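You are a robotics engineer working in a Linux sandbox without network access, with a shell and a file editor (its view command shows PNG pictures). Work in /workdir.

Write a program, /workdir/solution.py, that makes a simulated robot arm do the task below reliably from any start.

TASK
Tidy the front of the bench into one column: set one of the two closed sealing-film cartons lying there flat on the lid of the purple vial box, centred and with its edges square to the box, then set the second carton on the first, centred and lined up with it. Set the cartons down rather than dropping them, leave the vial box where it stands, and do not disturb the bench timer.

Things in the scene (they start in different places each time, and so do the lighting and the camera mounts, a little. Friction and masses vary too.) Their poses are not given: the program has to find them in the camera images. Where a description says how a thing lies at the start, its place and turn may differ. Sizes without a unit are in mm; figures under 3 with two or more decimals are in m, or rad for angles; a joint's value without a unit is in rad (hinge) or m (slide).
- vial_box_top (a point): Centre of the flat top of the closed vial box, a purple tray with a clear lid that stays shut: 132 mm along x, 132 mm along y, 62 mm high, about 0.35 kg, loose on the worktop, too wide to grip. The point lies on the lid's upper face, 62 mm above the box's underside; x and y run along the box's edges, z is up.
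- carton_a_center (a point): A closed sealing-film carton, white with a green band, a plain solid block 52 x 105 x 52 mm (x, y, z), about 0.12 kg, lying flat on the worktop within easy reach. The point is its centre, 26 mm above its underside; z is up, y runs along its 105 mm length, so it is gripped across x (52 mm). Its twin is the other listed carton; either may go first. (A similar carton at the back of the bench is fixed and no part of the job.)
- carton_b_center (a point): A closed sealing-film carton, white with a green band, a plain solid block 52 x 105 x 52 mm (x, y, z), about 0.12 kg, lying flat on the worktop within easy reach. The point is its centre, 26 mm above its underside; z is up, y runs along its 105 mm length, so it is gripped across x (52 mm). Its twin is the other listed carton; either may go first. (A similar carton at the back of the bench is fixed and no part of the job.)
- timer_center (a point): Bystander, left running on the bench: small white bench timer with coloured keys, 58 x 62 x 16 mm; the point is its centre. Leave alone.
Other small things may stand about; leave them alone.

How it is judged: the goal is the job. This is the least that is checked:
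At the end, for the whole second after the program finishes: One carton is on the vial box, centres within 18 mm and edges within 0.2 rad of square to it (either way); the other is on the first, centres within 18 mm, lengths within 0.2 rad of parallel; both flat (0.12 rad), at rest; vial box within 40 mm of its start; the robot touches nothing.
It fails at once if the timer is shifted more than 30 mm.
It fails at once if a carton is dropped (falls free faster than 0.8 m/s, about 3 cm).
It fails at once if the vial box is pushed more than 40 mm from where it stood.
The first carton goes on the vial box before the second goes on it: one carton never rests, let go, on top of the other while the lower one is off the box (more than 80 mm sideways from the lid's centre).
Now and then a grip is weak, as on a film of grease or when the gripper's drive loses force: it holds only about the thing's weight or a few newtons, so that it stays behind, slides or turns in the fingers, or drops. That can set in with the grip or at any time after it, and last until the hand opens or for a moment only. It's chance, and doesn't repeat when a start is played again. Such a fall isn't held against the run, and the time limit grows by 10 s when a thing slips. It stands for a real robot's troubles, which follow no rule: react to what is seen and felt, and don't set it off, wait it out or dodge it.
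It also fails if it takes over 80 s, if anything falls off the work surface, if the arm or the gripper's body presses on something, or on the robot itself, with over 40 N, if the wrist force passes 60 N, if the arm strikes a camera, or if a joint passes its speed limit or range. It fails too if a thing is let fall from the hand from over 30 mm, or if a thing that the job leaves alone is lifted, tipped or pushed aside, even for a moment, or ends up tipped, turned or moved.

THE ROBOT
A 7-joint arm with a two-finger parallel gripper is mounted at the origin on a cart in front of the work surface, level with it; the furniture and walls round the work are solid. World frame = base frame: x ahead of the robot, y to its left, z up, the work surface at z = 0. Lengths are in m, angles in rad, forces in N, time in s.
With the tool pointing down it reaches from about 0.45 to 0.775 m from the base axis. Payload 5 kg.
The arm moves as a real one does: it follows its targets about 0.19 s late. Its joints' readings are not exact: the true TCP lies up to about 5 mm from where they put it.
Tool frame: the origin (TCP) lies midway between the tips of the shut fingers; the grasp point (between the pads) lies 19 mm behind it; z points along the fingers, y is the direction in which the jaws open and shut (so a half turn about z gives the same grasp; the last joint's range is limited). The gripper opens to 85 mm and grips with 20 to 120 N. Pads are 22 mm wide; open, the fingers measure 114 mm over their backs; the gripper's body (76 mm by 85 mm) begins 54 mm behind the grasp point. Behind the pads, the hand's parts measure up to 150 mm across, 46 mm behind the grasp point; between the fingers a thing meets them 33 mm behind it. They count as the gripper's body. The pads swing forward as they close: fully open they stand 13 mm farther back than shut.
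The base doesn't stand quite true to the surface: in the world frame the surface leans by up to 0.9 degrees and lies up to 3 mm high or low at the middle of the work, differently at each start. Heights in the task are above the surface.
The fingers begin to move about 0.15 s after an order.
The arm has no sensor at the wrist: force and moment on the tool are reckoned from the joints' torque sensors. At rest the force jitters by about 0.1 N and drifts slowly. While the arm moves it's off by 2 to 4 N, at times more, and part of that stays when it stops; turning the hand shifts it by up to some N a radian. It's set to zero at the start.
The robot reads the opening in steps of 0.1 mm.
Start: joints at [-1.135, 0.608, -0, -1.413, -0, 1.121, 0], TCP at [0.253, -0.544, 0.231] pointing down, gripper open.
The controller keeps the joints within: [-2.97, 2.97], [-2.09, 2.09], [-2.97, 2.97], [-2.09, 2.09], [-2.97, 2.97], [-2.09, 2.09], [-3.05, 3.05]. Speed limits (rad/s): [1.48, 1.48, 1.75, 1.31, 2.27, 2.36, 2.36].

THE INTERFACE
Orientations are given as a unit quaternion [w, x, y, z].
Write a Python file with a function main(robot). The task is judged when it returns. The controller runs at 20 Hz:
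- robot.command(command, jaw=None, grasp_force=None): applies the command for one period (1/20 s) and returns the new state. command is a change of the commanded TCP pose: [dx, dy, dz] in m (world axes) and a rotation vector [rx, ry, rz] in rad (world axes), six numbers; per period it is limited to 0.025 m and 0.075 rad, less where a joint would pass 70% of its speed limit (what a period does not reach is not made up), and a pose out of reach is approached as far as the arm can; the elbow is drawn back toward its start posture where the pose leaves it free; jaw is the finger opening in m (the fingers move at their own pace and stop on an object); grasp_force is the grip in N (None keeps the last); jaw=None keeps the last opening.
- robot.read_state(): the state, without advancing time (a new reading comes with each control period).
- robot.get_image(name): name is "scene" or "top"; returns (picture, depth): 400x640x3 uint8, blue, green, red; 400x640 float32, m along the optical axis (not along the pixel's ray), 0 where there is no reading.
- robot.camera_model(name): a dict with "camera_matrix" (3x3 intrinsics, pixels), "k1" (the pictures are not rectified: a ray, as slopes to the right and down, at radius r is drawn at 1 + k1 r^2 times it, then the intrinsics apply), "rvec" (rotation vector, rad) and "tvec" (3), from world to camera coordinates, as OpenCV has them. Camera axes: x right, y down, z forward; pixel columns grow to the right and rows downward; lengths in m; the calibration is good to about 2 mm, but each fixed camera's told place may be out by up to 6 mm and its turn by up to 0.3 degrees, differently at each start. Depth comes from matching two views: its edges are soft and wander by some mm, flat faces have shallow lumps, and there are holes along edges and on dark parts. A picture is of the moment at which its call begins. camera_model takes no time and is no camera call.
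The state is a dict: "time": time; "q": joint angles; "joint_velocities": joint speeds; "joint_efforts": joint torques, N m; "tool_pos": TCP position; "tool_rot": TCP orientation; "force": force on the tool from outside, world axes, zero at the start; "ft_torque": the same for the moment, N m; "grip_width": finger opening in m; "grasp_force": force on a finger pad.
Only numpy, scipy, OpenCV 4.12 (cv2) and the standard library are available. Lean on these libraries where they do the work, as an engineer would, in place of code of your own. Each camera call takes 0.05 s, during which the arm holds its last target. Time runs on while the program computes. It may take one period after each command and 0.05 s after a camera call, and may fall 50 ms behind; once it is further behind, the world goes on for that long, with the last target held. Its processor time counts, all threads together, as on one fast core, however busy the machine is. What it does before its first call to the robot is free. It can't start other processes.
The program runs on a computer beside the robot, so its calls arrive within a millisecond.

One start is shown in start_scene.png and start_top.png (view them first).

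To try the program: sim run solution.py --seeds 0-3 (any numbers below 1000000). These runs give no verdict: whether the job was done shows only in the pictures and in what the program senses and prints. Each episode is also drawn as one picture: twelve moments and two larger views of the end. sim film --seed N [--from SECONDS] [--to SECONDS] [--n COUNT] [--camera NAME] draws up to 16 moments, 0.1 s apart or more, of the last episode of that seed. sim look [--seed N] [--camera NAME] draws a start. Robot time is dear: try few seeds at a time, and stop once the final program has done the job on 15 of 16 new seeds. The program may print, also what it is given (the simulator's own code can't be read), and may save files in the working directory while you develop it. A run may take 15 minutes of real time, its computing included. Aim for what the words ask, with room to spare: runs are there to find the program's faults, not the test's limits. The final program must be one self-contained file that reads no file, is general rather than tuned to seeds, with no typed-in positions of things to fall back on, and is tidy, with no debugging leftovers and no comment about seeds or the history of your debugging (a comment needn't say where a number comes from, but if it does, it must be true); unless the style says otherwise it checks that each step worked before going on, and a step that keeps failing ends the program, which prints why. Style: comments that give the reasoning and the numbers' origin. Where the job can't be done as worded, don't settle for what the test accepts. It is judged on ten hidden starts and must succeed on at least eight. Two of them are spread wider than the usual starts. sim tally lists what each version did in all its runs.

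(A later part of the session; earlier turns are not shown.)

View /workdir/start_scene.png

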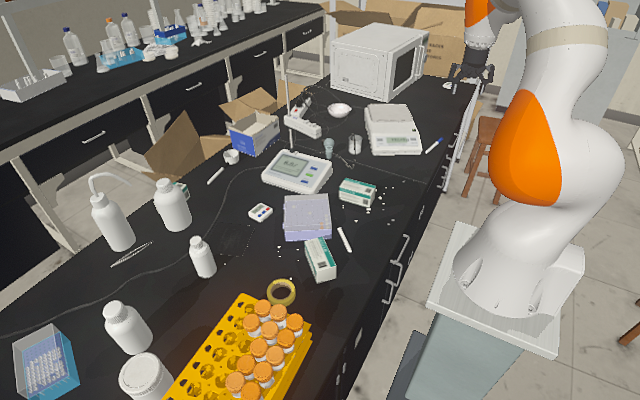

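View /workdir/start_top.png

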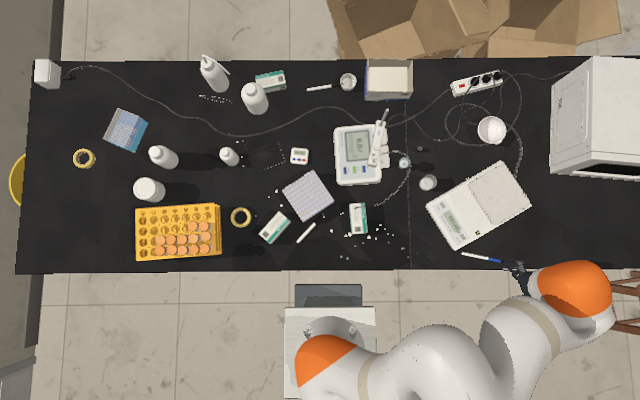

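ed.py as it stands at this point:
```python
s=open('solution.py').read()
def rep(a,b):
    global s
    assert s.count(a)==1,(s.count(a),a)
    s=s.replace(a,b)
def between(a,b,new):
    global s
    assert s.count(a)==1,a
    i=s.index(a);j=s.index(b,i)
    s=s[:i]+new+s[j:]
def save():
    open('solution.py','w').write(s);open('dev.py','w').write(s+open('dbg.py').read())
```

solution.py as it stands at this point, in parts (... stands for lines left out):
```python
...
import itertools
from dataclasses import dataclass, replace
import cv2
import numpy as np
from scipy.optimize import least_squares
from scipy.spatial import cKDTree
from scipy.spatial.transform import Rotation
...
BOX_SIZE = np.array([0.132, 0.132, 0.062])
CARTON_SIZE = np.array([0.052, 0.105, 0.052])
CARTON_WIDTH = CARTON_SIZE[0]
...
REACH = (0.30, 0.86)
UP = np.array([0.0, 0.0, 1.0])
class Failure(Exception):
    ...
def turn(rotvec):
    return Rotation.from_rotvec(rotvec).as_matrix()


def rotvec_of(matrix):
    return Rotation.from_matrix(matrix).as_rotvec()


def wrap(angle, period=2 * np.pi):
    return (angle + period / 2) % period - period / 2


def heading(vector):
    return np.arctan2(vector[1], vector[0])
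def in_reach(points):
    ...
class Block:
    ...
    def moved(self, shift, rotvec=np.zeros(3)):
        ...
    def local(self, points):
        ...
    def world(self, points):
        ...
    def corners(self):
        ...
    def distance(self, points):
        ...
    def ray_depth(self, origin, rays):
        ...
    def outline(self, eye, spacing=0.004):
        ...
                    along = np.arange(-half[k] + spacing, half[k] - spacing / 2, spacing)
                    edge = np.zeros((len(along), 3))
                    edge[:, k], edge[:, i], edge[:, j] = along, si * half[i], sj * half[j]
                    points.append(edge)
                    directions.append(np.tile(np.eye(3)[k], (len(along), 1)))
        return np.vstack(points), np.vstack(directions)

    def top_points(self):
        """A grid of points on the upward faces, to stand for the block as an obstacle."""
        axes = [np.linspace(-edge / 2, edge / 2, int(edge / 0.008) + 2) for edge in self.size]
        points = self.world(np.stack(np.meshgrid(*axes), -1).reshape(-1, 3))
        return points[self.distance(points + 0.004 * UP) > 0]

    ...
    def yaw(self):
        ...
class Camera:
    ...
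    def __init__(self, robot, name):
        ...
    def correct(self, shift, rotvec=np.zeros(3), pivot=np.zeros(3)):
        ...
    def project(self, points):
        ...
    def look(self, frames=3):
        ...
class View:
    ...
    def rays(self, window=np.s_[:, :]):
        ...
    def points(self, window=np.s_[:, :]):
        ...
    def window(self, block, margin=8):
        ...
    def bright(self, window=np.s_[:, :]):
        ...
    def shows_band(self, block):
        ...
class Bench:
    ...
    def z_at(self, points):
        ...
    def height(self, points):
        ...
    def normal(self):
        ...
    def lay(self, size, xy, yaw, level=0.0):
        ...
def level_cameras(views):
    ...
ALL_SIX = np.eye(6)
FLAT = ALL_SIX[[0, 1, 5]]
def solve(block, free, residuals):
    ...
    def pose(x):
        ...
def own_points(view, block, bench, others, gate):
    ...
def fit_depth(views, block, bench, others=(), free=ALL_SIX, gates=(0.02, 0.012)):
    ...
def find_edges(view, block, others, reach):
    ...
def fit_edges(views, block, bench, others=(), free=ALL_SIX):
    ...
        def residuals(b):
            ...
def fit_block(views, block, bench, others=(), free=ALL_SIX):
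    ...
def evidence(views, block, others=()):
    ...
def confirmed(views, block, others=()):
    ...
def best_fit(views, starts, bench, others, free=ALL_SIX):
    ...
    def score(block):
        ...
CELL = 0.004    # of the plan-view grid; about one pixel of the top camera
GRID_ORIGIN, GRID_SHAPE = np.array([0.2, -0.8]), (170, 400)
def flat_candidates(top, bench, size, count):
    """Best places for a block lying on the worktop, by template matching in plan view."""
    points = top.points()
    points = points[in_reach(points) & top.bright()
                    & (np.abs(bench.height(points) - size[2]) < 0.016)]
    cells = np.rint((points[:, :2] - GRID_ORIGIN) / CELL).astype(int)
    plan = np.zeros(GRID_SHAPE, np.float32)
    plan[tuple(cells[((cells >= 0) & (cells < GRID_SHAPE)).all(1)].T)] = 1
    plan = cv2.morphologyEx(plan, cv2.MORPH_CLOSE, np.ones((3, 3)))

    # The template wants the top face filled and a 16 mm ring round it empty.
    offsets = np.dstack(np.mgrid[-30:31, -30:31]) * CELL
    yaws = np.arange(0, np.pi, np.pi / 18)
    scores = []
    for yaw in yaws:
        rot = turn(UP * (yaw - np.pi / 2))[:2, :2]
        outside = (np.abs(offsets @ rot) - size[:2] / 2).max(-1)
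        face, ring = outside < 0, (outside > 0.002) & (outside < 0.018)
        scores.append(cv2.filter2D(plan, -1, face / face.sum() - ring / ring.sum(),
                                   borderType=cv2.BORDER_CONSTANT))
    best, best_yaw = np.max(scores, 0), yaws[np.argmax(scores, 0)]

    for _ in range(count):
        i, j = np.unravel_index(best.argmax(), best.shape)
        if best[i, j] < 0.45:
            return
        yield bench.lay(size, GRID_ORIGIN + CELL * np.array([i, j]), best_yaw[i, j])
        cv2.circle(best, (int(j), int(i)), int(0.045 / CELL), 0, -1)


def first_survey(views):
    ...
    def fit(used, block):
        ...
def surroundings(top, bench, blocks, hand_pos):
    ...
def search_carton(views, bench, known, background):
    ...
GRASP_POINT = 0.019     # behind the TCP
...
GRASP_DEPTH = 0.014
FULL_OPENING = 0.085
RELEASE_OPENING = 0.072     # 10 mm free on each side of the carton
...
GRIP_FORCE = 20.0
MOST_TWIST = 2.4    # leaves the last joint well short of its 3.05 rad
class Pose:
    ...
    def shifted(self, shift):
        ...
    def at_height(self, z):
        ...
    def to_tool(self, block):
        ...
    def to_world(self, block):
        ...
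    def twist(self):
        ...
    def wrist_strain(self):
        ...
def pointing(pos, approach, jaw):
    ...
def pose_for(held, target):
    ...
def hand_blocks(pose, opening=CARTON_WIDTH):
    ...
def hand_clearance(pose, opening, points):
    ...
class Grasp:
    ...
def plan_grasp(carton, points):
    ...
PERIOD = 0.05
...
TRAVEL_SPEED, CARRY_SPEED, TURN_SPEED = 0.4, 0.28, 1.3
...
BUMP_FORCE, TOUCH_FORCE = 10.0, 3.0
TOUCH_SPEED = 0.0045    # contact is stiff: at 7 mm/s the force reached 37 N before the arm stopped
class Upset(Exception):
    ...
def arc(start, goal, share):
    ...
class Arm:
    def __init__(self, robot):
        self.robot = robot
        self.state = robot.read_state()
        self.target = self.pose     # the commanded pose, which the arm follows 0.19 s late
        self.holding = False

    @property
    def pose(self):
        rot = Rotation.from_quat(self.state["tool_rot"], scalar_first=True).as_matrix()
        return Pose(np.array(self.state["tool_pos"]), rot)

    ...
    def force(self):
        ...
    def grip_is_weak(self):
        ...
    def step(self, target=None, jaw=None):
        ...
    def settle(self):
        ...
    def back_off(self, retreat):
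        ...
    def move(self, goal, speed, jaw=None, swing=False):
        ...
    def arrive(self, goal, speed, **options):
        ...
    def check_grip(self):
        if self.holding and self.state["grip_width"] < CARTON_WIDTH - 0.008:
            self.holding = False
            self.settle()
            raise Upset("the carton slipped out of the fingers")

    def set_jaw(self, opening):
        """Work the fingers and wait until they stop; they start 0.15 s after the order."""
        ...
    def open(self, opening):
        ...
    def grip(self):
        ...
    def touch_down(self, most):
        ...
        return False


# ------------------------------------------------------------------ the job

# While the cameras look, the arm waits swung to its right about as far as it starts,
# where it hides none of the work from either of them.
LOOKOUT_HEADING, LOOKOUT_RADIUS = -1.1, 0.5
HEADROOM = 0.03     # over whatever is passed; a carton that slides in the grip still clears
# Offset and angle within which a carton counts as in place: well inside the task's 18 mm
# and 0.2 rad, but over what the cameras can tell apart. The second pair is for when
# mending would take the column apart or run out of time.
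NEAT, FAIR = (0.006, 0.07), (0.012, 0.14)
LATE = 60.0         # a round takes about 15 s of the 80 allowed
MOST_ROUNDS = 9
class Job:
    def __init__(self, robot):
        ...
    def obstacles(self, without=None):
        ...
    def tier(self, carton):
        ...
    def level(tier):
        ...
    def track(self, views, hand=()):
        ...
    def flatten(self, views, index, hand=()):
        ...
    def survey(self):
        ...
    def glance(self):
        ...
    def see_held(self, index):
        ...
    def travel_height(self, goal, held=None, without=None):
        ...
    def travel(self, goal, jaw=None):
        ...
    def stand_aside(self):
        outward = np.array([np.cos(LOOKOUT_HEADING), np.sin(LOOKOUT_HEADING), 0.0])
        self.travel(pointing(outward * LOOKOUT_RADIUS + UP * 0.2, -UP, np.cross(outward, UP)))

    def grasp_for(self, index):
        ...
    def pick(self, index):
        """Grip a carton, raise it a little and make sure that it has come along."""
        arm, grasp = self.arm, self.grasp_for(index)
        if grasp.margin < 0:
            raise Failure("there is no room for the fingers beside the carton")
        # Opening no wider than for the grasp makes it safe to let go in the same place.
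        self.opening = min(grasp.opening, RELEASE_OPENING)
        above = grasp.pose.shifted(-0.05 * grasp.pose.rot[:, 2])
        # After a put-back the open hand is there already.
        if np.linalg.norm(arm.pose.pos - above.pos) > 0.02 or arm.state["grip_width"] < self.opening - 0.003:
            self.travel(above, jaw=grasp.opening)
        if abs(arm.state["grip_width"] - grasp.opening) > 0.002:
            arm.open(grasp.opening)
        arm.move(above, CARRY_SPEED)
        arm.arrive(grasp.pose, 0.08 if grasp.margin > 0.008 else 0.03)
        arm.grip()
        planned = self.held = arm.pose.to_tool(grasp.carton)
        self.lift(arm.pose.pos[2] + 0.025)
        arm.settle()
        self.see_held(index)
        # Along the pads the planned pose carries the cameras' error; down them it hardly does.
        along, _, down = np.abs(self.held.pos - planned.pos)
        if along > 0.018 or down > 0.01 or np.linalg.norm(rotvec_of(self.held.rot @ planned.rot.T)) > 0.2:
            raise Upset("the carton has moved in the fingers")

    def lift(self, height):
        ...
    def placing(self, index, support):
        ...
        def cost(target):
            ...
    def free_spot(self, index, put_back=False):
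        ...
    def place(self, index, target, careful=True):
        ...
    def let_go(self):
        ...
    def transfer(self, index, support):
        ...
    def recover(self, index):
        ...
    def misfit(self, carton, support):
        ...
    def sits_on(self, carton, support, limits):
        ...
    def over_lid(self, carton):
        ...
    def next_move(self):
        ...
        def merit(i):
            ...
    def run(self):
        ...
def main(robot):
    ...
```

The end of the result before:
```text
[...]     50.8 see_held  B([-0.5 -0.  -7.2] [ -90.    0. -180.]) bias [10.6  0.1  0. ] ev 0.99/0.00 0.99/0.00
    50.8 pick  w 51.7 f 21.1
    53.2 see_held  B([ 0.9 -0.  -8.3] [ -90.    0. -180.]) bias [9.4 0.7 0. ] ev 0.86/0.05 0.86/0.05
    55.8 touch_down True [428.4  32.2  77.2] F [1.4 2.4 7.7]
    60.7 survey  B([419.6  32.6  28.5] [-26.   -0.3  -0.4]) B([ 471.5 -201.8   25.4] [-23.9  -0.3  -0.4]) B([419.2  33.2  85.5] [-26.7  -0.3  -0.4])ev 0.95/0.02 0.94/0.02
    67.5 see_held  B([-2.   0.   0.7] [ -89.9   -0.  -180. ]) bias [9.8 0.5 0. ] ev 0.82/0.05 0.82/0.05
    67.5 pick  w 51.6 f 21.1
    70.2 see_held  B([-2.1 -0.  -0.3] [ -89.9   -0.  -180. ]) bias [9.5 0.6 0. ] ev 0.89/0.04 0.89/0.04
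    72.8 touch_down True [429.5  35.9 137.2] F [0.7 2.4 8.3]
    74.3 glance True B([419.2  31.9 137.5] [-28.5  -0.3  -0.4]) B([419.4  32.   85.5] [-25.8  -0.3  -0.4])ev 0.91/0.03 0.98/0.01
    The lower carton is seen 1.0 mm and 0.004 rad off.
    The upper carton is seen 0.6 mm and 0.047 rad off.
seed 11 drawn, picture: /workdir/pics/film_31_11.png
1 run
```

```bash
cd /workdir; python3 - <<'E'
import pickle,glob,numpy as np
for f in sorted(glob.glob('data/r*.pkl')):
    d=pickle.load(open(f,'rb'))
    F=np.array([s['force'] for s,_,_ in d['log']]);C=np.array([c for _,c,_ in d['log']]);Q=np.array([s['q'] for s,_,_ in d['log']])
    hp=F[5:]-F[:-5];hp[:,2]=np.maximum(hp[:,2],0);n=np.linalg.norm(hp,axis=1)
    mv=np.linalg.norm(C[5:,:3],axis=1)>0.002
    print(f,'%.1f'%n[mv].max(),np.abs(Q).max(0).round(2))
from ed import *
rep("""            self.holding = False
            self.settle()
            raise Upset""","""            self.holding = False
            # A hand on its way down must not drive its shut fingers into the fallen carton.
            if self.target.pos[2] < self.pose.pos[2]:
                self.back_off(UP * 0.01)
            else:
                self.settle()
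            raise Upset""")
rep("HEADROOM = 0.03     # over whatever is passed; a carton that slides in the grip still clears","""# Over whatever is passed. It is more than the 29 mm that a carton can slide down the pads,
# so a sliding carton still clears, and a fallen one lies below the closing fingertips.
HEADROOM = 0.04""")
rep("""        self.lift(arm.pose.pos[2] + 0.025)
""","""        # If it stays behind at this height it is still between the pads, easy to let go of.
        self.lift(arm.pose.pos[2] + 0.015)
""")
rep("down > 0.01 or","down > 0.008 or")
rep("""        self.travel(pointing(outward * LOOKOUT_RADIUS + UP * 0.2, -UP, np.cross(outward, UP)))
""","""        lookout = pointing(outward * LOOKOUT_RADIUS + UP * LOOKOUT_HEIGHT, -UP, np.cross(outward, UP))
        try:
            self.travel(lookout)
        except Upset as upset:
            print(f"On standing aside {upset}; trying once more, higher up.")
            self.travel(lookout.shifted(UP * 0.08))
""")
rep("LOOKOUT_HEADING, LOOKOUT_RADIUS = -1.1, 0.5","LOOKOUT_HEADING, LOOKOUT_RADIUS, LOOKOUT_HEIGHT = -1.1, 0.5, 0.23")
save()
E
sed -n '/^# -* the hand/,$p' solution.py
```

```text
data/r0.52308.pkl 4.2 [1.13 0.85 0.44 2.03 0.22 1.12 1.37]
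data/r0.53355.pkl 4.1 [1.13 1.12 0.46 2.09 1.09 1.72 2.18]
data/r0.53531.pkl 3.9 [1.13 0.86 0.3  2.02 0.22 1.12 0.71]
data/r0.53540.pkl 5.0 [1.13 1.08 0.3  1.99 0.18 1.32 0.95]
data/r0.53963.pkl 5.2 [1.13 0.78 0.3  2.01 0.22 1.12 0.34]
data/r0.53977.pkl 4.0 [1.13 1.06 0.86 2.04 0.68 1.39 2.23]
data/r0.54519.pkl 4.0 [1.13 0.84 0.32 2.02 0.2  1.12 0.85]
data/r0.54853.pkl 4.7 [1.14 0.92 0.39 1.91 0.22 1.15 1.41]
data/r0.54854.pkl 5.1 [1.13 0.83 0.4  2.02 0.22 1.12 0.99]
data/r0.55505.pkl 4.4 [1.14 1.31 0.76 2.04 0.67 1.82 2.07]
data/r0.55652.pkl 5.4 [1.13 0.78 0.48 1.87 0.24 1.12 1.37]
data/r0.55976.pkl 4.3 [1.13 0.81 0.11 1.86 0.08 1.12 1.12]
# ----------------------------------------------------------------- the hand

GRASP_POINT = 0.019     # behind the TCP
# The grasp point goes 14 mm below the carton's top. That covers most of the pads,
# leaves 19 mm to the palm and keeps the tips above tape, pen and timer.
GRASP_DEPTH = 0.014
FULL_OPENING = 0.085
RELEASE_OPENING = 0.072     # 10 mm free on each side of the carton
# The least the gripper offers is still 17 times the carton's weight, and a light grip
# lets the carton slide in the pads before an unforeseen contact overloads the wrist.
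GRIP_FORCE = 20.0
MOST_TWIST = 2.4    # leaves the last joint well short of its 3.05 rad


@dataclass(frozen=True, eq=False)
class Pose:
    """A pose of the tool: z along the fingers, y the way the jaws move."""
    pos: np.ndarray
    rot: np.ndarray

    def shifted(self, shift):
        return Pose(self.pos + shift, self.rot)

    def at_height(self, z):
        return self.shifted(UP * (z - self.pos[2]))

    def to_tool(self, block):
        return replace(block, pos=(block.pos - self.pos) @ self.rot, rot=self.rot.T @ block.rot)

    def to_world(self, block):
        return replace(block, pos=self.rot @ block.pos + self.pos, rot=self.rot @ block.rot)

    @property
    def twist(self):
        """About the last joint's angle, which is zero with tool x along the arm's heading."""
        return wrap(heading(self.pos) - heading(self.rot[:, 1]) - np.pi / 2)

    @property
    def wrist_strain(self):
        """How far the wrist, about 0.3 m behind the TCP, is out of its easy range."""
        radius = np.linalg.norm((self.pos - 0.3 * self.rot[:, 2])[:2])
        return max(0.0, 0.42 - radius, radius - 0.76)


def pointing(pos, approach, jaw):
    return Pose(pos, np.column_stack([np.cross(jaw, approach), jaw, approach]))


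def pose_for(held, target):
    """The tool pose that puts the held block (tool frame) at target."""
    rot = target.rot @ held.rot.T
    return Pose(target.pos - rot @ held.pos, rot)


def hand_blocks(pose, opening=CARTON_WIDTH):
    """Rough blocks for the fingers and the hand's body, for what they hide from the cameras."""
    parts = [([0, side * (opening / 2 + 0.013), -0.04], [0.032, 0.026, 0.08]) for side in (-1, 1)]
    parts.append(([0, 0, -0.125], [0.08, 0.15, 0.13]))
    return [pose.to_world(Block(np.array(pos), np.eye(3), np.array(size))) for pos, size in parts]


def hand_clearance(pose, opening, points):
    """Least sideways gap between the hand and the points, on its way in along the fingers."""
    x, y, z = ((points - pose.pos) @ pose.rot).T
    behind = -z + 0.004     # with 4 mm for the error in heights
    # Half widths from the task's figures: the fingers' backs are 29 mm wider than the
    # opening and the linkage 150 mm across; the arm's wrist follows the gripper's body.
    half_y = np.interp(behind, [0.035, 0.065, 0.16, 0.2], [opening / 2 + 0.0145, 0.075, 0.075, 0.09])
    half_x = np.interp(behind, [0.035, 0.065, 0.073, 0.16, 0.2], [0.012, 0.02, 0.043, 0.043, 0.09])
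    dx, dy = np.abs(x) - half_x, np.abs(y) - half_y
    gap = np.hypot(np.maximum(dx, 0), np.maximum(dy, 0)) + np.minimum(np.maximum(dx, dy), 0)
    # What lies lower than the fingertips passes under them.
    return np.min(gap[behind > 0.004], initial=1.0)


@dataclass
class Grasp:
    pose: Pose
    opening: float
    margin: float       # the position error that it can take without touching anything
    score: float
    carton: Block       # with x along the jaws and z to the side that will end up on top


def plan_grasp(carton, points):
    """The grasp across the carton's width that has the most room round the fingers."""
    points = points[np.linalg.norm(points[:, :2] - carton.pos[:2], axis=1) < 0.35]
    grasps = []
    for roll, flip in itertools.product(range(4), range(2)):
        rot = carton.rot @ turn([0, roll * np.pi / 2, 0]) @ turn([0, 0, flip * np.pi])
        jaw, length, normal = rot.T
        if abs(jaw[2]) > 0.75 or normal[2] < -0.1 or abs(jaw[2]) > max(normal[2], 0.15):
            continue
        # The hand comes in square to the top face but leans no more than 0.8 rad. A
        # steeper carton is taken by its upper end, and the hand leans the other way
        # by the rest to lay it down.
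        pitch = np.arctan2(length[2], normal[2])
        rest = pitch - np.clip(pitch, -0.8, 0.8)
        approach = -(normal * np.cos(rest) + length * np.sin(rest))
        middle = np.clip(0.1 * rest, -0.036, 0.036)
        for shift, rise, opening in itertools.product(
                np.arange(-0.048, 0.05, 0.012) if rest == 0 else (0,),
                (0, 0.006), (FULL_OPENING, 0.078, 0.072, 0.066, 0.061)):
            point = carton.pos + length * (middle + shift) \
                + normal * (CARTON_SIZE[2] / 2 - GRASP_DEPTH + rise)
            pose = pointing(point + GRASP_POINT * approach, approach, jaw)
            if abs(pose.twist) > 1.75:
                continue
            margin = min((opening - CARTON_WIDTH) / 2, hand_clearance(pose, opening, points))
            # Room beyond 12 mm is not worth an off-centre or shallow grip.
            score = (min(margin, 0.012) + 0.05 * margin - 0.15 * abs(shift) - 0.3 * rise
                     - 0.0005 * abs(pose.twist) - 0.2 * pose.wrist_strain)
            grasps.append(Grasp(pose, opening, margin, score, replace(carton, rot=rot)))
    return max(grasps, key=lambda grasp: grasp.score)


# ------------------------------------------------------------------ the arm

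PERIOD = 0.05
# Peak speeds, chosen to keep the joints under the controller's 70 % cap.
TRAVEL_SPEED, CARRY_SPEED, TURN_SPEED = 0.4, 0.28, 1.3
# The force reading drifts by 15 N or more as the arm swings across the bench, but slowly,
# so a contact is told by a rise over the last few periods. Starting and stopping alone
# change it by up to about 5 N, a slow and steady descent by under 1 N.
BUMP_FORCE, TOUCH_FORCE = 10.0, 3.0
TOUCH_SPEED = 0.0045    # contact is stiff: at 7 mm/s the force reached 37 N before the arm stopped


class Upset(Exception):
    """A step went wrong in a way that another look and another try may mend."""


def arc(start, goal, share):
    """Points between start and goal that swing round the base and so stay in reach."""
    ends = np.array([[np.hypot(*p[:2]), heading(p), p[2]] for p in (start, goal)])
    radius, angle, z = (ends[0] + np.outer(share, ends[1] - ends[0])).T
    return np.column_stack([radius * np.cos(angle), radius * np.sin(angle), z])


class Arm:
    def __init__(self, robot):
        self.robot = robot
        self.state = robot.read_state()
        self.target = self.pose     # the commanded pose, which the arm follows 0.19 s late
        self.holding = False

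    @property
    def pose(self):
        rot = Rotation.from_quat(self.state["tool_rot"], scalar_first=True).as_matrix()
        return Pose(np.array(self.state["tool_pos"]), rot)

    @property
    def force(self):
        return np.array(self.state["force"])

    @property
    def grip_is_weak(self):
        return self.state["grasp_force"] < GRIP_FORCE / 2

    def step(self, target=None, jaw=None):
        target = target or self.target
        change = np.r_[target.pos - self.target.pos, rotvec_of(target.rot @ self.target.rot.T)]
        self.state = self.robot.command(change, jaw=jaw, grasp_force=GRIP_FORCE)
        self.target = target

    def settle(self):
        """Wait for the arm to stop, then take where it is as its target.

        The controller drops what a period does not reach, so the sum of the
        commands cannot be trusted for long.
        """
        for count in range(20):
            before = self.pose
            self.step()
            if (count >= 3 and np.linalg.norm(self.pose.pos - before.pos) < 0.0002
                    and np.linalg.norm(rotvec_of(self.pose.rot @ before.rot.T)) < 0.002):
                break
        self.target = self.pose

    def back_off(self, retreat):
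        """Take back the command that the arm has not yet followed, and retreat a little."""
        goal = self.pose.shifted(retreat)
        for _ in range(3):
            shift = goal.pos - self.target.pos
            self.step(self.target.shifted(shift * min(1, 0.02 / (np.linalg.norm(shift) + 1e-9))))
        self.settle()

    def move(self, goal, speed, jaw=None, swing=False):
        """Go smoothly to goal, straight or on an arc; stop at a bump or a lost grip."""
        start, forces = self.target, [self.force]
        # The turn about the vertical goes the way that keeps the last joint in its range.
        spin = wrap(heading(goal.pos) - heading(start.pos)) + start.twist - goal.twist
        tilt = rotvec_of(turn(-UP * spin) @ goal.rot @ start.rot.T)
        distance = np.linalg.norm(goal.pos - start.pos)
        angle = max(abs(spin), abs(goal.twist - start.twist), 2 * np.linalg.norm(tilt))
        # A half-cosine peaks at pi / 2 times its mean speed; the last term keeps the
        # acceleration under 1.5 m/s^2.
        duration = np.pi / 2 * max(distance / speed, angle / TURN_SPEED, np.sqrt(2 * distance / 1.5))
        count = int(duration / PERIOD) + 1
        shares = (1 - np.cos(np.pi * np.arange(1, count + 1) / count)) / 2
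        path = arc(start.pos, goal.pos, shares) if swing else start.pos + np.outer(shares, goal.pos - start.pos)
        for share, pos in zip(shares, path):
            self.step(Pose(pos, turn(UP * spin * share) @ turn(tilt * share) @ start.rot), jaw)
            forces.append(self.force)
            push = forces[-1] - forces[-6:][0]
            push[2] = max(push[2], 0.0)     # a fading upward force is only a load being lifted
            if np.linalg.norm(push) > BUMP_FORCE:
                lag = self.pose.pos - self.target.pos
                self.back_off(0.004 * lag / (np.linalg.norm(lag) + 1e-9))
                raise Upset(f"the hand met something ({np.linalg.norm(push):.0f} N)")
            self.check_grip()

    def arrive(self, goal, speed, **options):
        """Move, stop, and make up for anything the controller left out."""
        for _ in range(3):
            self.move(goal, speed, **options)
            self.settle()
            if (np.linalg.norm(self.pose.pos - goal.pos) < 0.0015
                    and np.linalg.norm(rotvec_of(self.pose.rot @ goal.rot.T)) < 0.02):
                return
        if np.linalg.norm(self.pose.pos - goal.pos) > 0.005:
            raise Upset("the arm cannot reach the pose")

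    def check_grip(self):
        if self.holding and self.state["grip_width"] < CARTON_WIDTH - 0.008:
            self.holding = False
            # A hand on its way down must not drive its shut fingers into the fallen carton.
            if self.target.pos[2] < self.pose.pos[2]:
                self.back_off(UP * 0.01)
            else:
                self.settle()
            raise Upset("the carton slipped out of the fingers")

    def set_jaw(self, opening):
        """Work the fingers and wait until they stop; they start 0.15 s after the order."""
        widths = []
        for _ in range(50):
            self.step(jaw=opening)
            widths.append(self.state["grip_width"])
            if len(widths) > 6 and np.ptp(widths[-3:]) < 0.00025:
                break
        return widths[-1]

    def open(self, opening):
        self.holding = False
        if abs(self.set_jaw(opening) - opening) > 0.003:
            raise Failure("the fingers do not open")

    def grip(self):
        """Close on a carton, the last millimetres slowly.

        The pads swing forward as they close, and at full pace they would knock the
        carton into the bench.
        """
        opening = self.state["grip_width"]
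        while opening > CARTON_WIDTH - 0.004:
            opening -= 0.005 if opening > CARTON_WIDTH + 0.009 else 0.001
            self.step(jaw=opening)
        width = self.set_jaw(0.0)
        if abs(width - CARTON_WIDTH) > 0.005:
            raise Upset(f"the fingers closed to {width * 1000:.0f} mm, not on a carton's width")
        self.holding = True

    def touch_down(self, most):
        """Lower slowly until the load is borne, by `most` at the most; tell if it was felt."""
        lowest, forces = self.pose.pos[2] - most, [self.force[2]]
        while self.target.pos[2] > lowest:
            self.step(self.target.shifted(-UP * TOUCH_SPEED * PERIOD))
            self.check_grip()
            forces.append(self.force[2])
            # For the first periods the reading is still changing as the motion starts.
            if forces[-1] - forces[-6:][0] > (TOUCH_FORCE if len(forces) > 8 else BUMP_FORCE):
                self.back_off(UP * 0.0003)
                return True
        self.settle()
        return False


# ------------------------------------------------------------------ the job

# While the cameras look, the arm waits swung to its right about as far as it starts,
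# where it hides none of the work from either of them.
LOOKOUT_HEADING, LOOKOUT_RADIUS, LOOKOUT_HEIGHT = -1.1, 0.5, 0.23
# Over whatever is passed. It is more than the 29 mm that a carton can slide down the pads,
# so a sliding carton still clears, and a fallen one lies below the closing fingertips.
HEADROOM = 0.04
# Offset and angle within which a carton counts as in place: well inside the task's 18 mm
# and 0.2 rad, but over what the cameras can tell apart. The second pair is for when
# mending would take the column apart or run out of time.
NEAT, FAIR = (0.006, 0.07), (0.012, 0.14)
LATE = 60.0         # a round takes about 15 s of the 80 allowed
MOST_ROUNDS = 9


class Job:
    def __init__(self, robot):
        self.arm = Arm(robot)
        self.cameras = [Camera(robot, "top"), Camera(robot, "scene")]
        views = [camera.look() for camera in self.cameras]
        self.bench, self.box, self.cartons = first_survey(views)
        self.clutter = surroundings(views[0], self.bench, [self.box] + self.cartons, self.arm.pose.pos)
        # Arm position minus camera position of one and the same point; learnt from the
        # carton in the hand.
        self.bias = np.zeros(3)
        self.held = None    # the carton in the hand, in the tool frame
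        self.opening = RELEASE_OPENING
        # Nearer to the robot than the things stood, there may be no worktop.
        self.front = min(block.pos[0] for block in [self.box] + self.cartons) - 0.01
< truncated lines 321-351 >
...self.box, *(self.cartons[k] for k in found), *hand]):
                self.cartons[i] = carton
                found.append(i)
        for i in found:
            self.flatten(views, i, hand)
        return [i for i in range(2) if i not in found]

    def flatten(self, views, index, hand=()):
        """Knowing that a carton lies flat makes the rest of its pose more exact."""
        carton = self.cartons[index]
        tier = self.tier(carton)
        if tier is not None:
            flat = self.bench.lay(CARTON_SIZE, carton.pos, carton.yaw, self.level(tier))
            others = [self.box, self.cartons[1 - index], *hand]
            self.cartons[index] = fit_edges(views, flat, self.bench, others, FLAT)

    def survey(self):
        """Stand aside and look at box and cartons with both cameras."""
        self.stand_aside()
        views = [camera.look() for camera in self.cameras]
        self.box = fit_block(views, self.box, self.bench, self.cartons, FLAT)
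        lost = self.track(views)
        while lost:
            known = [self.box] + [carton for i, carton in enumerate(self.cartons) if i not in lost]
            carton = search_carton(views, self.bench, known, self.clutter)
            if carton is None:
                raise Failure("a carton is nowhere to be seen within reach")
            index = lost.pop()
            self.cartons[index] = carton
            self.flatten(views, index)

    def glance(self):
        """Whether the side camera alone sees both cartons lying flat where they should.

        That saves the 6 s of swinging aside and back.
        """
        self.arm.settle()
        hand = hand_blocks(self.arm.pose.shifted(-self.bias), self.arm.state["grip_width"])
        lost = self.track([self.cameras[1].look()], hand)
        return not lost and all(self.tier(carton) is not None for carton in self.cartons)

    def see_held(self, index):
        """Update the carton's pose in the hand from the side camera, which sees under the arm."""
        views, pose, held = [self.cameras[1].look(2)], self.arm.pose, self.held
        seen_pose, jaw = pose.shifted(-self.bias), pose.rot[:, 1]
        others = hand_blocks(seen_pose) + [self.box, self.cartons[1 - index]]
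        # Between flat pads the carton can only slide, or turn about the jaws' axis.
        free = np.vstack([ALL_SIX[:3], np.r_[0, 0, 0, jaw]])
        expected = seen_pose.to_world(held)
        carton = fit_block(views, expected, self.bench, others, free)
        if not confirmed(views, carton, others):
            starts = [expected.moved(-UP * 0.012, jaw * angle) for angle in np.arange(-1.2, 1.7, 0.4)]
            carton = best_fit(views, starts, self.bench, others, free)
        self.arm.step()
        self.arm.check_grip()
        if not confirmed(views, carton, others):
            print("The held carton is not seen well; going by the grasp as planned.")
            return
        # The jaws centre the carton, so any offset across them is the cameras' error.
        self.bias = self.bias - jaw * ((carton.pos - seen_pose.pos) @ jaw)
        now = pose.to_tool(carton.moved(self.bias))
        # One camera tells the tilt to about 0.04 rad; less than twice that is no slip.
        if np.linalg.norm(rotvec_of(now.rot @ held.rot.T)) < 0.08:
            now = replace(now, rot=held.rot)
        self.held = now

    # Moving

    def travel_height(self, goal, held=None, without=None):
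        """The lowest TCP height at which hand and load clear everything on the way to goal."""
        start, points = self.arm.pose, self.obstacles(without)
        aside = cKDTree(arc(start.pos, goal.pos, np.linspace(0, 1, 40))[:, :2]).query(points[:, :2])[0]
        hang = 0.0
        if held is not None:
            hang = max(pose.pos[2] - pose.to_world(held).corners()[:, 2].min() for pose in (start, goal))
        # Fingers and carton sweep 75 mm round the TCP; the hand's wider parts begin 50 mm
        # above it, and a leaning hand reaches farther out.
        lean = max(np.linalg.norm(pose.rot[:2, 2]) for pose in (start, goal))
        low = np.max(points[aside < 0.075, 2], initial=0.0) + hang
        high = np.max(points[aside < 0.1 + 0.2 * lean, 2], initial=0.0) - 0.05
        return max(low, high) + HEADROOM

    def travel(self, goal, jaw=None):
        """Take the empty hand up, over everything, and to goal or above it."""
        arm = self.arm
        height = max(self.travel_height(goal), goal.pos[2])
        if arm.pose.pos[2] < height:
            arm.move(arm.target.at_height(height), TRAVEL_SPEED)
        arm.arrive(goal.at_height(height), TRAVEL_SPEED, jaw=jaw, swing=True)

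    def stand_aside(self):
        outward = np.array([np.cos(LOOKOUT_HEADING), np.sin(LOOKOUT_HEADING), 0.0])
        lookout = pointing(outward * LOOKOUT_RADIUS + UP * LOOKOUT_HEIGHT, -UP, np.cross(outward, UP))
        try:
            self.travel(lookout)
        except Upset as upset:
            print(f"On standing aside {upset}; trying once more, higher up.")
            self.travel(lookout.shifted(UP * 0.08))

    def grasp_for(self, index):
        return plan_grasp(self.cartons[index].moved(self.bias), self.obstacles(index))

    def pick(self, index):
        """Grip a carton, raise it a little and make sure that it has come along."""
        arm, grasp = self.arm, self.grasp_for(index)
        if grasp.margin < 0:
            raise Failure("there is no room for the fingers beside the carton")
        # Opening no wider than for the grasp makes it safe to let go in the same place.
        self.opening = min(grasp.opening, RELEASE_OPENING)
        above = grasp.pose.shifted(-0.05 * grasp.pose.rot[:, 2])
        # After a put-back the open hand is there already.
        if np.linalg.norm(arm.pose.pos - above.pos) > 0.02 or arm.state["grip_width"] < self.opening - 0.003:
            self.travel(above, jaw=grasp.opening)
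        if abs(arm.state["grip_width"] - grasp.opening) > 0.002:
            arm.open(grasp.opening)
        arm.move(above, CARRY_SPEED)
        arm.arrive(grasp.pose, 0.08 if grasp.margin > 0.008 else 0.03)
        arm.grip()
        planned = self.held = arm.pose.to_tool(grasp.carton)
        # If it stays behind at this height it is still between the pads, easy to let go of.
        self.lift(arm.pose.pos[2] + 0.015)
        arm.settle()
        self.see_held(index)
        # Along the pads the planned pose carries the cameras' error; down them it hardly does.
        along, _, down = np.abs(self.held.pos - planned.pos)
        if along > 0.018 or down > 0.008 or np.linalg.norm(rotvec_of(self.held.rot @ planned.rot.T)) > 0.2:
            raise Upset("the carton has moved in the fingers")

    def lift(self, height):
        """Raise the carton, unless the grip is failing: then it is better put back."""
        arm = self.arm
        if not arm.grip_is_weak:
            arm.move(arm.target.at_height(max(height, arm.target.pos[2])), CARRY_SPEED)
        if arm.grip_is_weak:
            arm.settle()
            raise Upset("the grip is weak")

    def placing(self, index, support):
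        """Of the poses square on the support, the one easiest and roomiest to set down in."""
        points, now = self.obstacles(index), self.arm.pose
        step, tier = (np.pi / 2, 1) if support is self.box else (np.pi, 2)

        def cost(target):
            pose = pose_for(self.held, target.moved(self.bias))
            room = min(hand_clearance(pose, RELEASE_OPENING, points), 0.015)
            return (abs(pose.twist - now.twist) + 10 * max(0.0, abs(pose.twist) - MOST_TWIST)
                    - 200 * room + 50 * pose.wrist_strain)

        return min((self.bench.lay(CARTON_SIZE, support.pos, support.yaw + angle, self.level(tier))
                    for angle in np.arange(0, 2 * np.pi - 0.1, step)), key=cost)

    def free_spot(self, index, put_back=False):
        """The nearest clear place on the worktop or, to put it back, where the carton lay."""
        now, origin = self.arm.pose.to_world(self.held).moved(-self.bias), self.cartons[index]
        yaw = heading(now.rot[:, 0]) + np.pi / 2
        tier = self.tier(origin)
        if put_back and tier is not None and np.linalg.norm((now.pos - origin.pos)[:2]) < 0.03:
            return self.bench.lay(CARTON_SIZE, now.pos, yaw, self.level(tier))
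        points = self.obstacles(index) - self.bias
        tree = cKDTree(points[:, :2])
        offsets = np.mgrid[-15:16, -15:16].reshape(2, -1).T * 0.02
        offsets = offsets[np.argsort(np.linalg.norm(offsets, axis=1))]
        for offset, swivel in itertools.product(offsets, (0, -0.8, 0.8)):
            spot = self.bench.lay(CARTON_SIZE, now.pos[:2] + offset, yaw + swivel)
            pose = pose_for(self.held, spot)
            if spot.pos[0] < self.front or pose.wrist_strain > 0 or abs(pose.twist) > MOST_TWIST:
                continue
            near = points[tree.query_ball_point(spot.pos[:2], 0.15)]
            level = np.c_[near[:, :2], np.full(len(near), spot.pos[2])]
            if (np.min(spot.distance(level), initial=1.0) > 0.015
                    and hand_clearance(pose, FULL_OPENING, near) > 0.008):
                return spot
        raise Failure("there is no free spot for the carton")

    def place(self, index, target, careful=True):
        """Bring the held carton over target, line it up by sight, lower it by feel, let go."""
        arm = self.arm
        goal = pose_for(self.held, target.moved(self.bias))
        if (np.linalg.norm((goal.pos - arm.pose.pos)[:2]) > 0.005
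                or np.linalg.norm(rotvec_of(goal.rot @ arm.pose.rot.T)) > 0.1):
            height = max(self.travel_height(goal, self.held, index), goal.pos[2] + HEADROOM)
            if careful:
                self.lift(height)
            elif height > arm.target.pos[2]:
                arm.move(arm.target.at_height(height), CARRY_SPEED)
            arm.arrive(goal.at_height(height), CARRY_SPEED, swing=True)
            # Carton and target are seen by the same camera, so its error cancels here.
            self.see_held(index)
            goal = pose_for(self.held, target.moved(self.bias))
        self.cartons[index] = target
        # The slow part starts 6 mm up; the heights are seen to about 2 mm. If nothing is
        # felt by 6 mm past the mark, the carton is down and sliding up in a weak grip.
        arm.arrive(goal.at_height(min(goal.pos[2] + 0.006, arm.pose.pos[2])), 0.12)
        if not arm.touch_down(arm.pose.pos[2] - goal.pos[2] + 0.006):
            print("No touch was felt on setting down; the next look will tell.")
        self.let_go()

    def let_go(self):
        arm = self.arm
        arm.open(max(self.opening, arm.state["grip_width"]))
        arm.move(arm.target.shifted(-0.04 * arm.target.rot[:, 2]), CARRY_SPEED)

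    def transfer(self, index, support):
        """Move a carton onto the box or the other carton, or (None) to the worktop."""
        self.pick(index)
        # A carton taken by its end is laid down first, and gripped squarely in the next round.
        if support is None or abs(self.held.rot[2, 1]) > 0.25:
            self.place(index, self.free_spot(index))
        else:
            self.place(index, self.placing(index, support))

    def recover(self, index):
        """Get the hand empty and clear after an upset, without letting a carton fall."""
        arm = self.arm
        try:
            if arm.holding:
                self.see_held(index)
                self.place(index, self.free_spot(index, put_back=True), careful=False)
                return
        except Upset as upset:
            if arm.holding:
                raise Failure(f"the carton cannot be laid down: {upset}")
        # Fingers that are shut on nothing just rise; opening them could brush something.
        if arm.state["grip_width"] > CARTON_WIDTH - 0.008:
            self.let_go()

    # Deciding

    def misfit(self, carton, support):
        """Offset and angle between a carton and what it should sit square on."""
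        period = np.pi / 2 if support is self.box else np.pi
        return (np.linalg.norm(support.local(carton.pos)[:2]),
                abs(wrap(carton.yaw - support.yaw, period)))

    def sits_on(self, carton, support, limits):
        tier = 1 if support is self.box else 2
        return self.tier(carton) == tier and np.all(np.less(self.misfit(carton, support), limits))

    def over_lid(self, carton):
        points = self.box.local(carton.top_points())
        return np.any((np.abs(points[:, :2]).max(1) < BOX_SIZE[0] / 2) & (points[:, 2] > BOX_SIZE[2] / 2))

    def next_move(self):
        """Which carton goes onto what (None: the worktop); None when the column is finished."""
        limits = NEAT if self.arm.state["time"] < LATE else FAIR
        by_height = sorted(range(2), key=lambda i: -self.cartons[i].pos[2])
        over_lid = [i for i in by_height if self.over_lid(self.cartons[i])]
        for i, foot in enumerate(self.cartons):
            if self.sits_on(foot, self.box, FAIR):
                if self.sits_on(self.cartons[1 - i], foot, limits):
                    return None
                if 1 - i in over_lid or self.sits_on(foot, self.box, limits):
                    return 1 - i, foot
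        # The foot of the column has yet to be set, and the lid must be free for that.
        if len(over_lid) == 2:
            return over_lid[0], None
        if over_lid:
            return over_lid[0], self.box

        # The roomier carton goes first, so that the cameras' error is known for the tighter
        # one. Failing that the nearer one does, and need not be carried over its twin.
        def merit(i):
            return self.grasp_for(i).score - 0.02 * np.linalg.norm(self.cartons[i].pos - self.box.pos)

        return max(range(2), key=merit), self.box

    def run(self):
        for _ in range(MOST_ROUNDS):
            move = self.next_move()
            if move is None:
                break
            hurried = False
            try:
                self.transfer(*move)
            except Upset as upset:
                print(f"At {self.arm.state['time']:.1f} s {upset}; looking again.")
                self.recover(move[0])
                hurried = True
            if not ((hurried or self.arm.state["time"] > LATE) and self.glance()):
                self.survey()
        if self.next_move() is not None:
            raise Failure(f"the column is still not right after {MOST_ROUNDS} rounds")
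        lower, upper = sorted(self.cartons, key=lambda carton: carton.pos[2])
        for name, carton, support in (("lower", lower, self.box), ("upper", upper, lower)):
            offset, angle = self.misfit(carton, support)
            print(f"The {name} carton is seen {offset * 1000:.1f} mm and {angle:.3f} rad off.")


def main(robot):
    try:
        Job(robot).run()
    except (Failure, Upset) as reason:
        print(f"Stopped: {reason}.")
```

```bash
cd /workdir; python3 - <<'E'
from ed import *
between("            if (np.linalg.norm(self.pose.pos - goal.pos) < 0.0015","    def check_grip",'''            distance, angle = self.pose.gap(goal)
            if distance < 0.0015 and angle < 0.02:
                return
        # At the edge of the arm's reach a small remainder does no harm.
        if distance > 0.005 or angle > 0.06:
            raise Upset("the arm cannot reach the pose")

''')
rep("""            if (count >= 3 and np.linalg.norm(self.pose.pos - before.pos) < 0.0002
                    and np.linalg.norm(rotvec_of(self.pose.rot @ before.rot.T)) < 0.002):
""","""            distance, angle = self.pose.gap(before)
            if count >= 3 and distance < 0.0002 and angle < 0.002:
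""")
rep('''    def to_tool(self''','''    def gap(self, other):
        return np.linalg.norm(self.pos - other.pos), angle_between(self.rot, other.rot)

    def to_tool(self''')
rep('''def wrap(angle''','''def angle_between(a, b):
    return np.linalg.norm(rotvec_of(a @ b.T))


def wrap(angle''')
rep("np.linalg.norm(rotvec_of(now.rot @ held.rot.T))","angle_between(now.rot, held.rot)")
rep("np.linalg.norm(rotvec_of(self.held.rot @ planned.rot.T))","angle_between(self.held.rot, planned.rot)")
rep("np.linalg.norm(rotvec_of(goal.rot @ arm.pose.rot.T))","angle_between(goal.rot, arm.pose.rot)")
rep("if np.linalg.norm(arm.pose.pos - above.pos) > 0.02 or arm","if arm.pose.gap(above)[0] > 0.02 or arm")
rep("""        path = arc(start.pos, goal.pos, shares) if swing else start.pos + np.outer(shares, goal.pos - start.pos)
""","""        if swing:
            path = arc(start.pos, goal.pos, shares)
        else:
            path = start.pos + np.outer(shares, goal.pos - start.pos)
""")
rep("        if grasp.margin < 0:\n","        # The hand's outline is drawn a little large and the depth swells the clutter.\n        if grasp.margin < -0.003:\n")
rep("That saves the 6 s of swinging aside and back.","That saves the time of swinging aside and back.")
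rep("        if abs(jaw[2]) > 0.75 or","        # Keep the choices with the jaws nearer level than upright and z on the upper side.\n        if abs(jaw[2]) > 0.75 or")
rep("            if abs(pose.twist) > 1.75:\n","            if abs(pose.twist) > 1.75:      # the same grasp half a turn round is handier\n")
rep("        if best[i, j] < 0.45:\n","        if best[i, j] < 0.45:   # a block standing free scores about 0.9\n")
rep("    def set_jaw(self","    def set_jaw(self")
rep('''    def check_grip(self):
''','''    def check_grip(self):
        """Fingers that close well past the carton's width have lost it."""
''')
rep('''    def let_go(self):
''','''    def let_go(self):
        """Open and draw the fingers back along their own axis until they are clear."""
''')
rep("""            hurried = False
""","""            # After an upset, or late on, the quick look is tried before the thorough one.
            hurried = False
""")
rep("# Over whatever is passed. It is more than the 29 mm that a carton can slide down the pads,\n# so a sliding carton still clears, and a fallen one lies below the closing fingertips.",
"# Over whatever is passed. It is more than the 30 mm or so that a carton can slide down the\n# pads, so a sliding carton still clears, and a fallen one lies below the closing fingertips.")
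rep('''    def top_points(self):''','''    def top_points(self):''')
save()
E
python3 -m pyflakes solution.py 2>/dev/null; awk 'length>105' solution.py; sim run solution.py --seeds 100-107 | grep -v drawn
```

```text
            carton = fit_block(views, self.cartons[i], self.bench, [self.box, self.cartons[1 - i], *hand])
        return np.any((np.abs(points[:, :2]).max(1) < BOX_SIZE[0] / 2) & (points[:, 2] > BOX_SIZE[2] / 2))
seed 100: ran (35.29 s, 0.49 s of it while the program computed)
  peaks (forces smoothed over 0.04 s; joint_speed as a share of its limit): {'wrist_N': 15.84, 'joint_speed': 0.44}
  printed:
    The lower carton is seen 0.9 mm and 0.001 rad off.
    The upper carton is seen 0.6 mm and 0.004 rad off.
seed 101: ran (44.03 s, 0.62 s of it while the program computed)
  peaks (forces smoothed over 0.04 s; joint_speed as a share of its limit): {'wrist_N': 11.08, 'joint_speed': 0.52}
  printed:
    At 8.2 s the carton has moved in the fingers; looking again.
    No touch was felt on setting down; the next look will tell.
    The lower carton is seen 0.5 mm and 0.003 rad off.
    The upper carton is seen 1.2 mm and 0.010 rad off.
seed 102: ran (38.23 s, 0.47 s of it while the program computed)
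  peaks (forces smoothed over 0.04 s; joint_speed as a share of its limit): {'wrist_N': 16.1, 'joint_speed': 0.49}
  printed:
    The lower carton is seen 0.8 mm and 0.008 rad off.
    The upper carton is seen 1.6 mm and 0.003 rad off.
seed 103: ran (33.2 s, 0.5 s of it while the program computed)
  peaks (forces smoothed over 0.04 s; joint_speed as a share of its limit): {'wrist_N': 19.03, 'joint_speed': 0.46}
  printed:
    The lower carton is seen 1.2 mm and 0.021 rad off.
    The upper carton is seen 1.7 mm and 0.002 rad off.
seed 104: ran (36.89 s, 0.49 s of it while the program computed)
  peaks (forces smoothed over 0.04 s; joint_speed as a share of its limit): {'wrist_N': 12.54, 'joint_speed': 0.51}
  printed:
    The lower carton is seen 0.7 mm and 0.003 rad off.
    The upper carton is seen 0.8 mm and 0.007 rad off.
seed 105: ran (45.42 s, 0.62 s of it while the program computed)
  peaks (forces smoothed over 0.04 s; joint_speed as a share of its limit): {'wrist_N': 22.31, 'joint_speed': 0.55}
  printed:
    At 8.2 s the grip is weak; looking again.
    No touch was felt on setting down; the next look will tell.
    The lower carton is seen 0.3 mm and 0.003 rad off.
    The upper carton is seen 3.2 mm and 0.008 rad off.
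seed 106: ran (35.34 s, 0.44 s of it while the program computed)
  peaks (forces smoothed over 0.04 s; joint_speed as a share of its limit): {'wrist_N': 11.53, 'joint_speed': 0.48}
  printed:
    The lower carton is seen 1.7 mm and 0.014 rad off.
    The upper carton is seen 0.1 mm and 0.011 rad off.
seed 107: ran (41.33 s, 0.48 s of it while the program computed)
  peaks (forces smoothed over 0.04 s; joint_speed as a share of its limit): {'wrist_N': 7.86, 'joint_speed': 0.47}
  printed:
    The lower carton is seen 2.5 mm and 0.013 rad off.
    The upper carton is seen 1.0 mm and 0.015 rad off.
8 run
```

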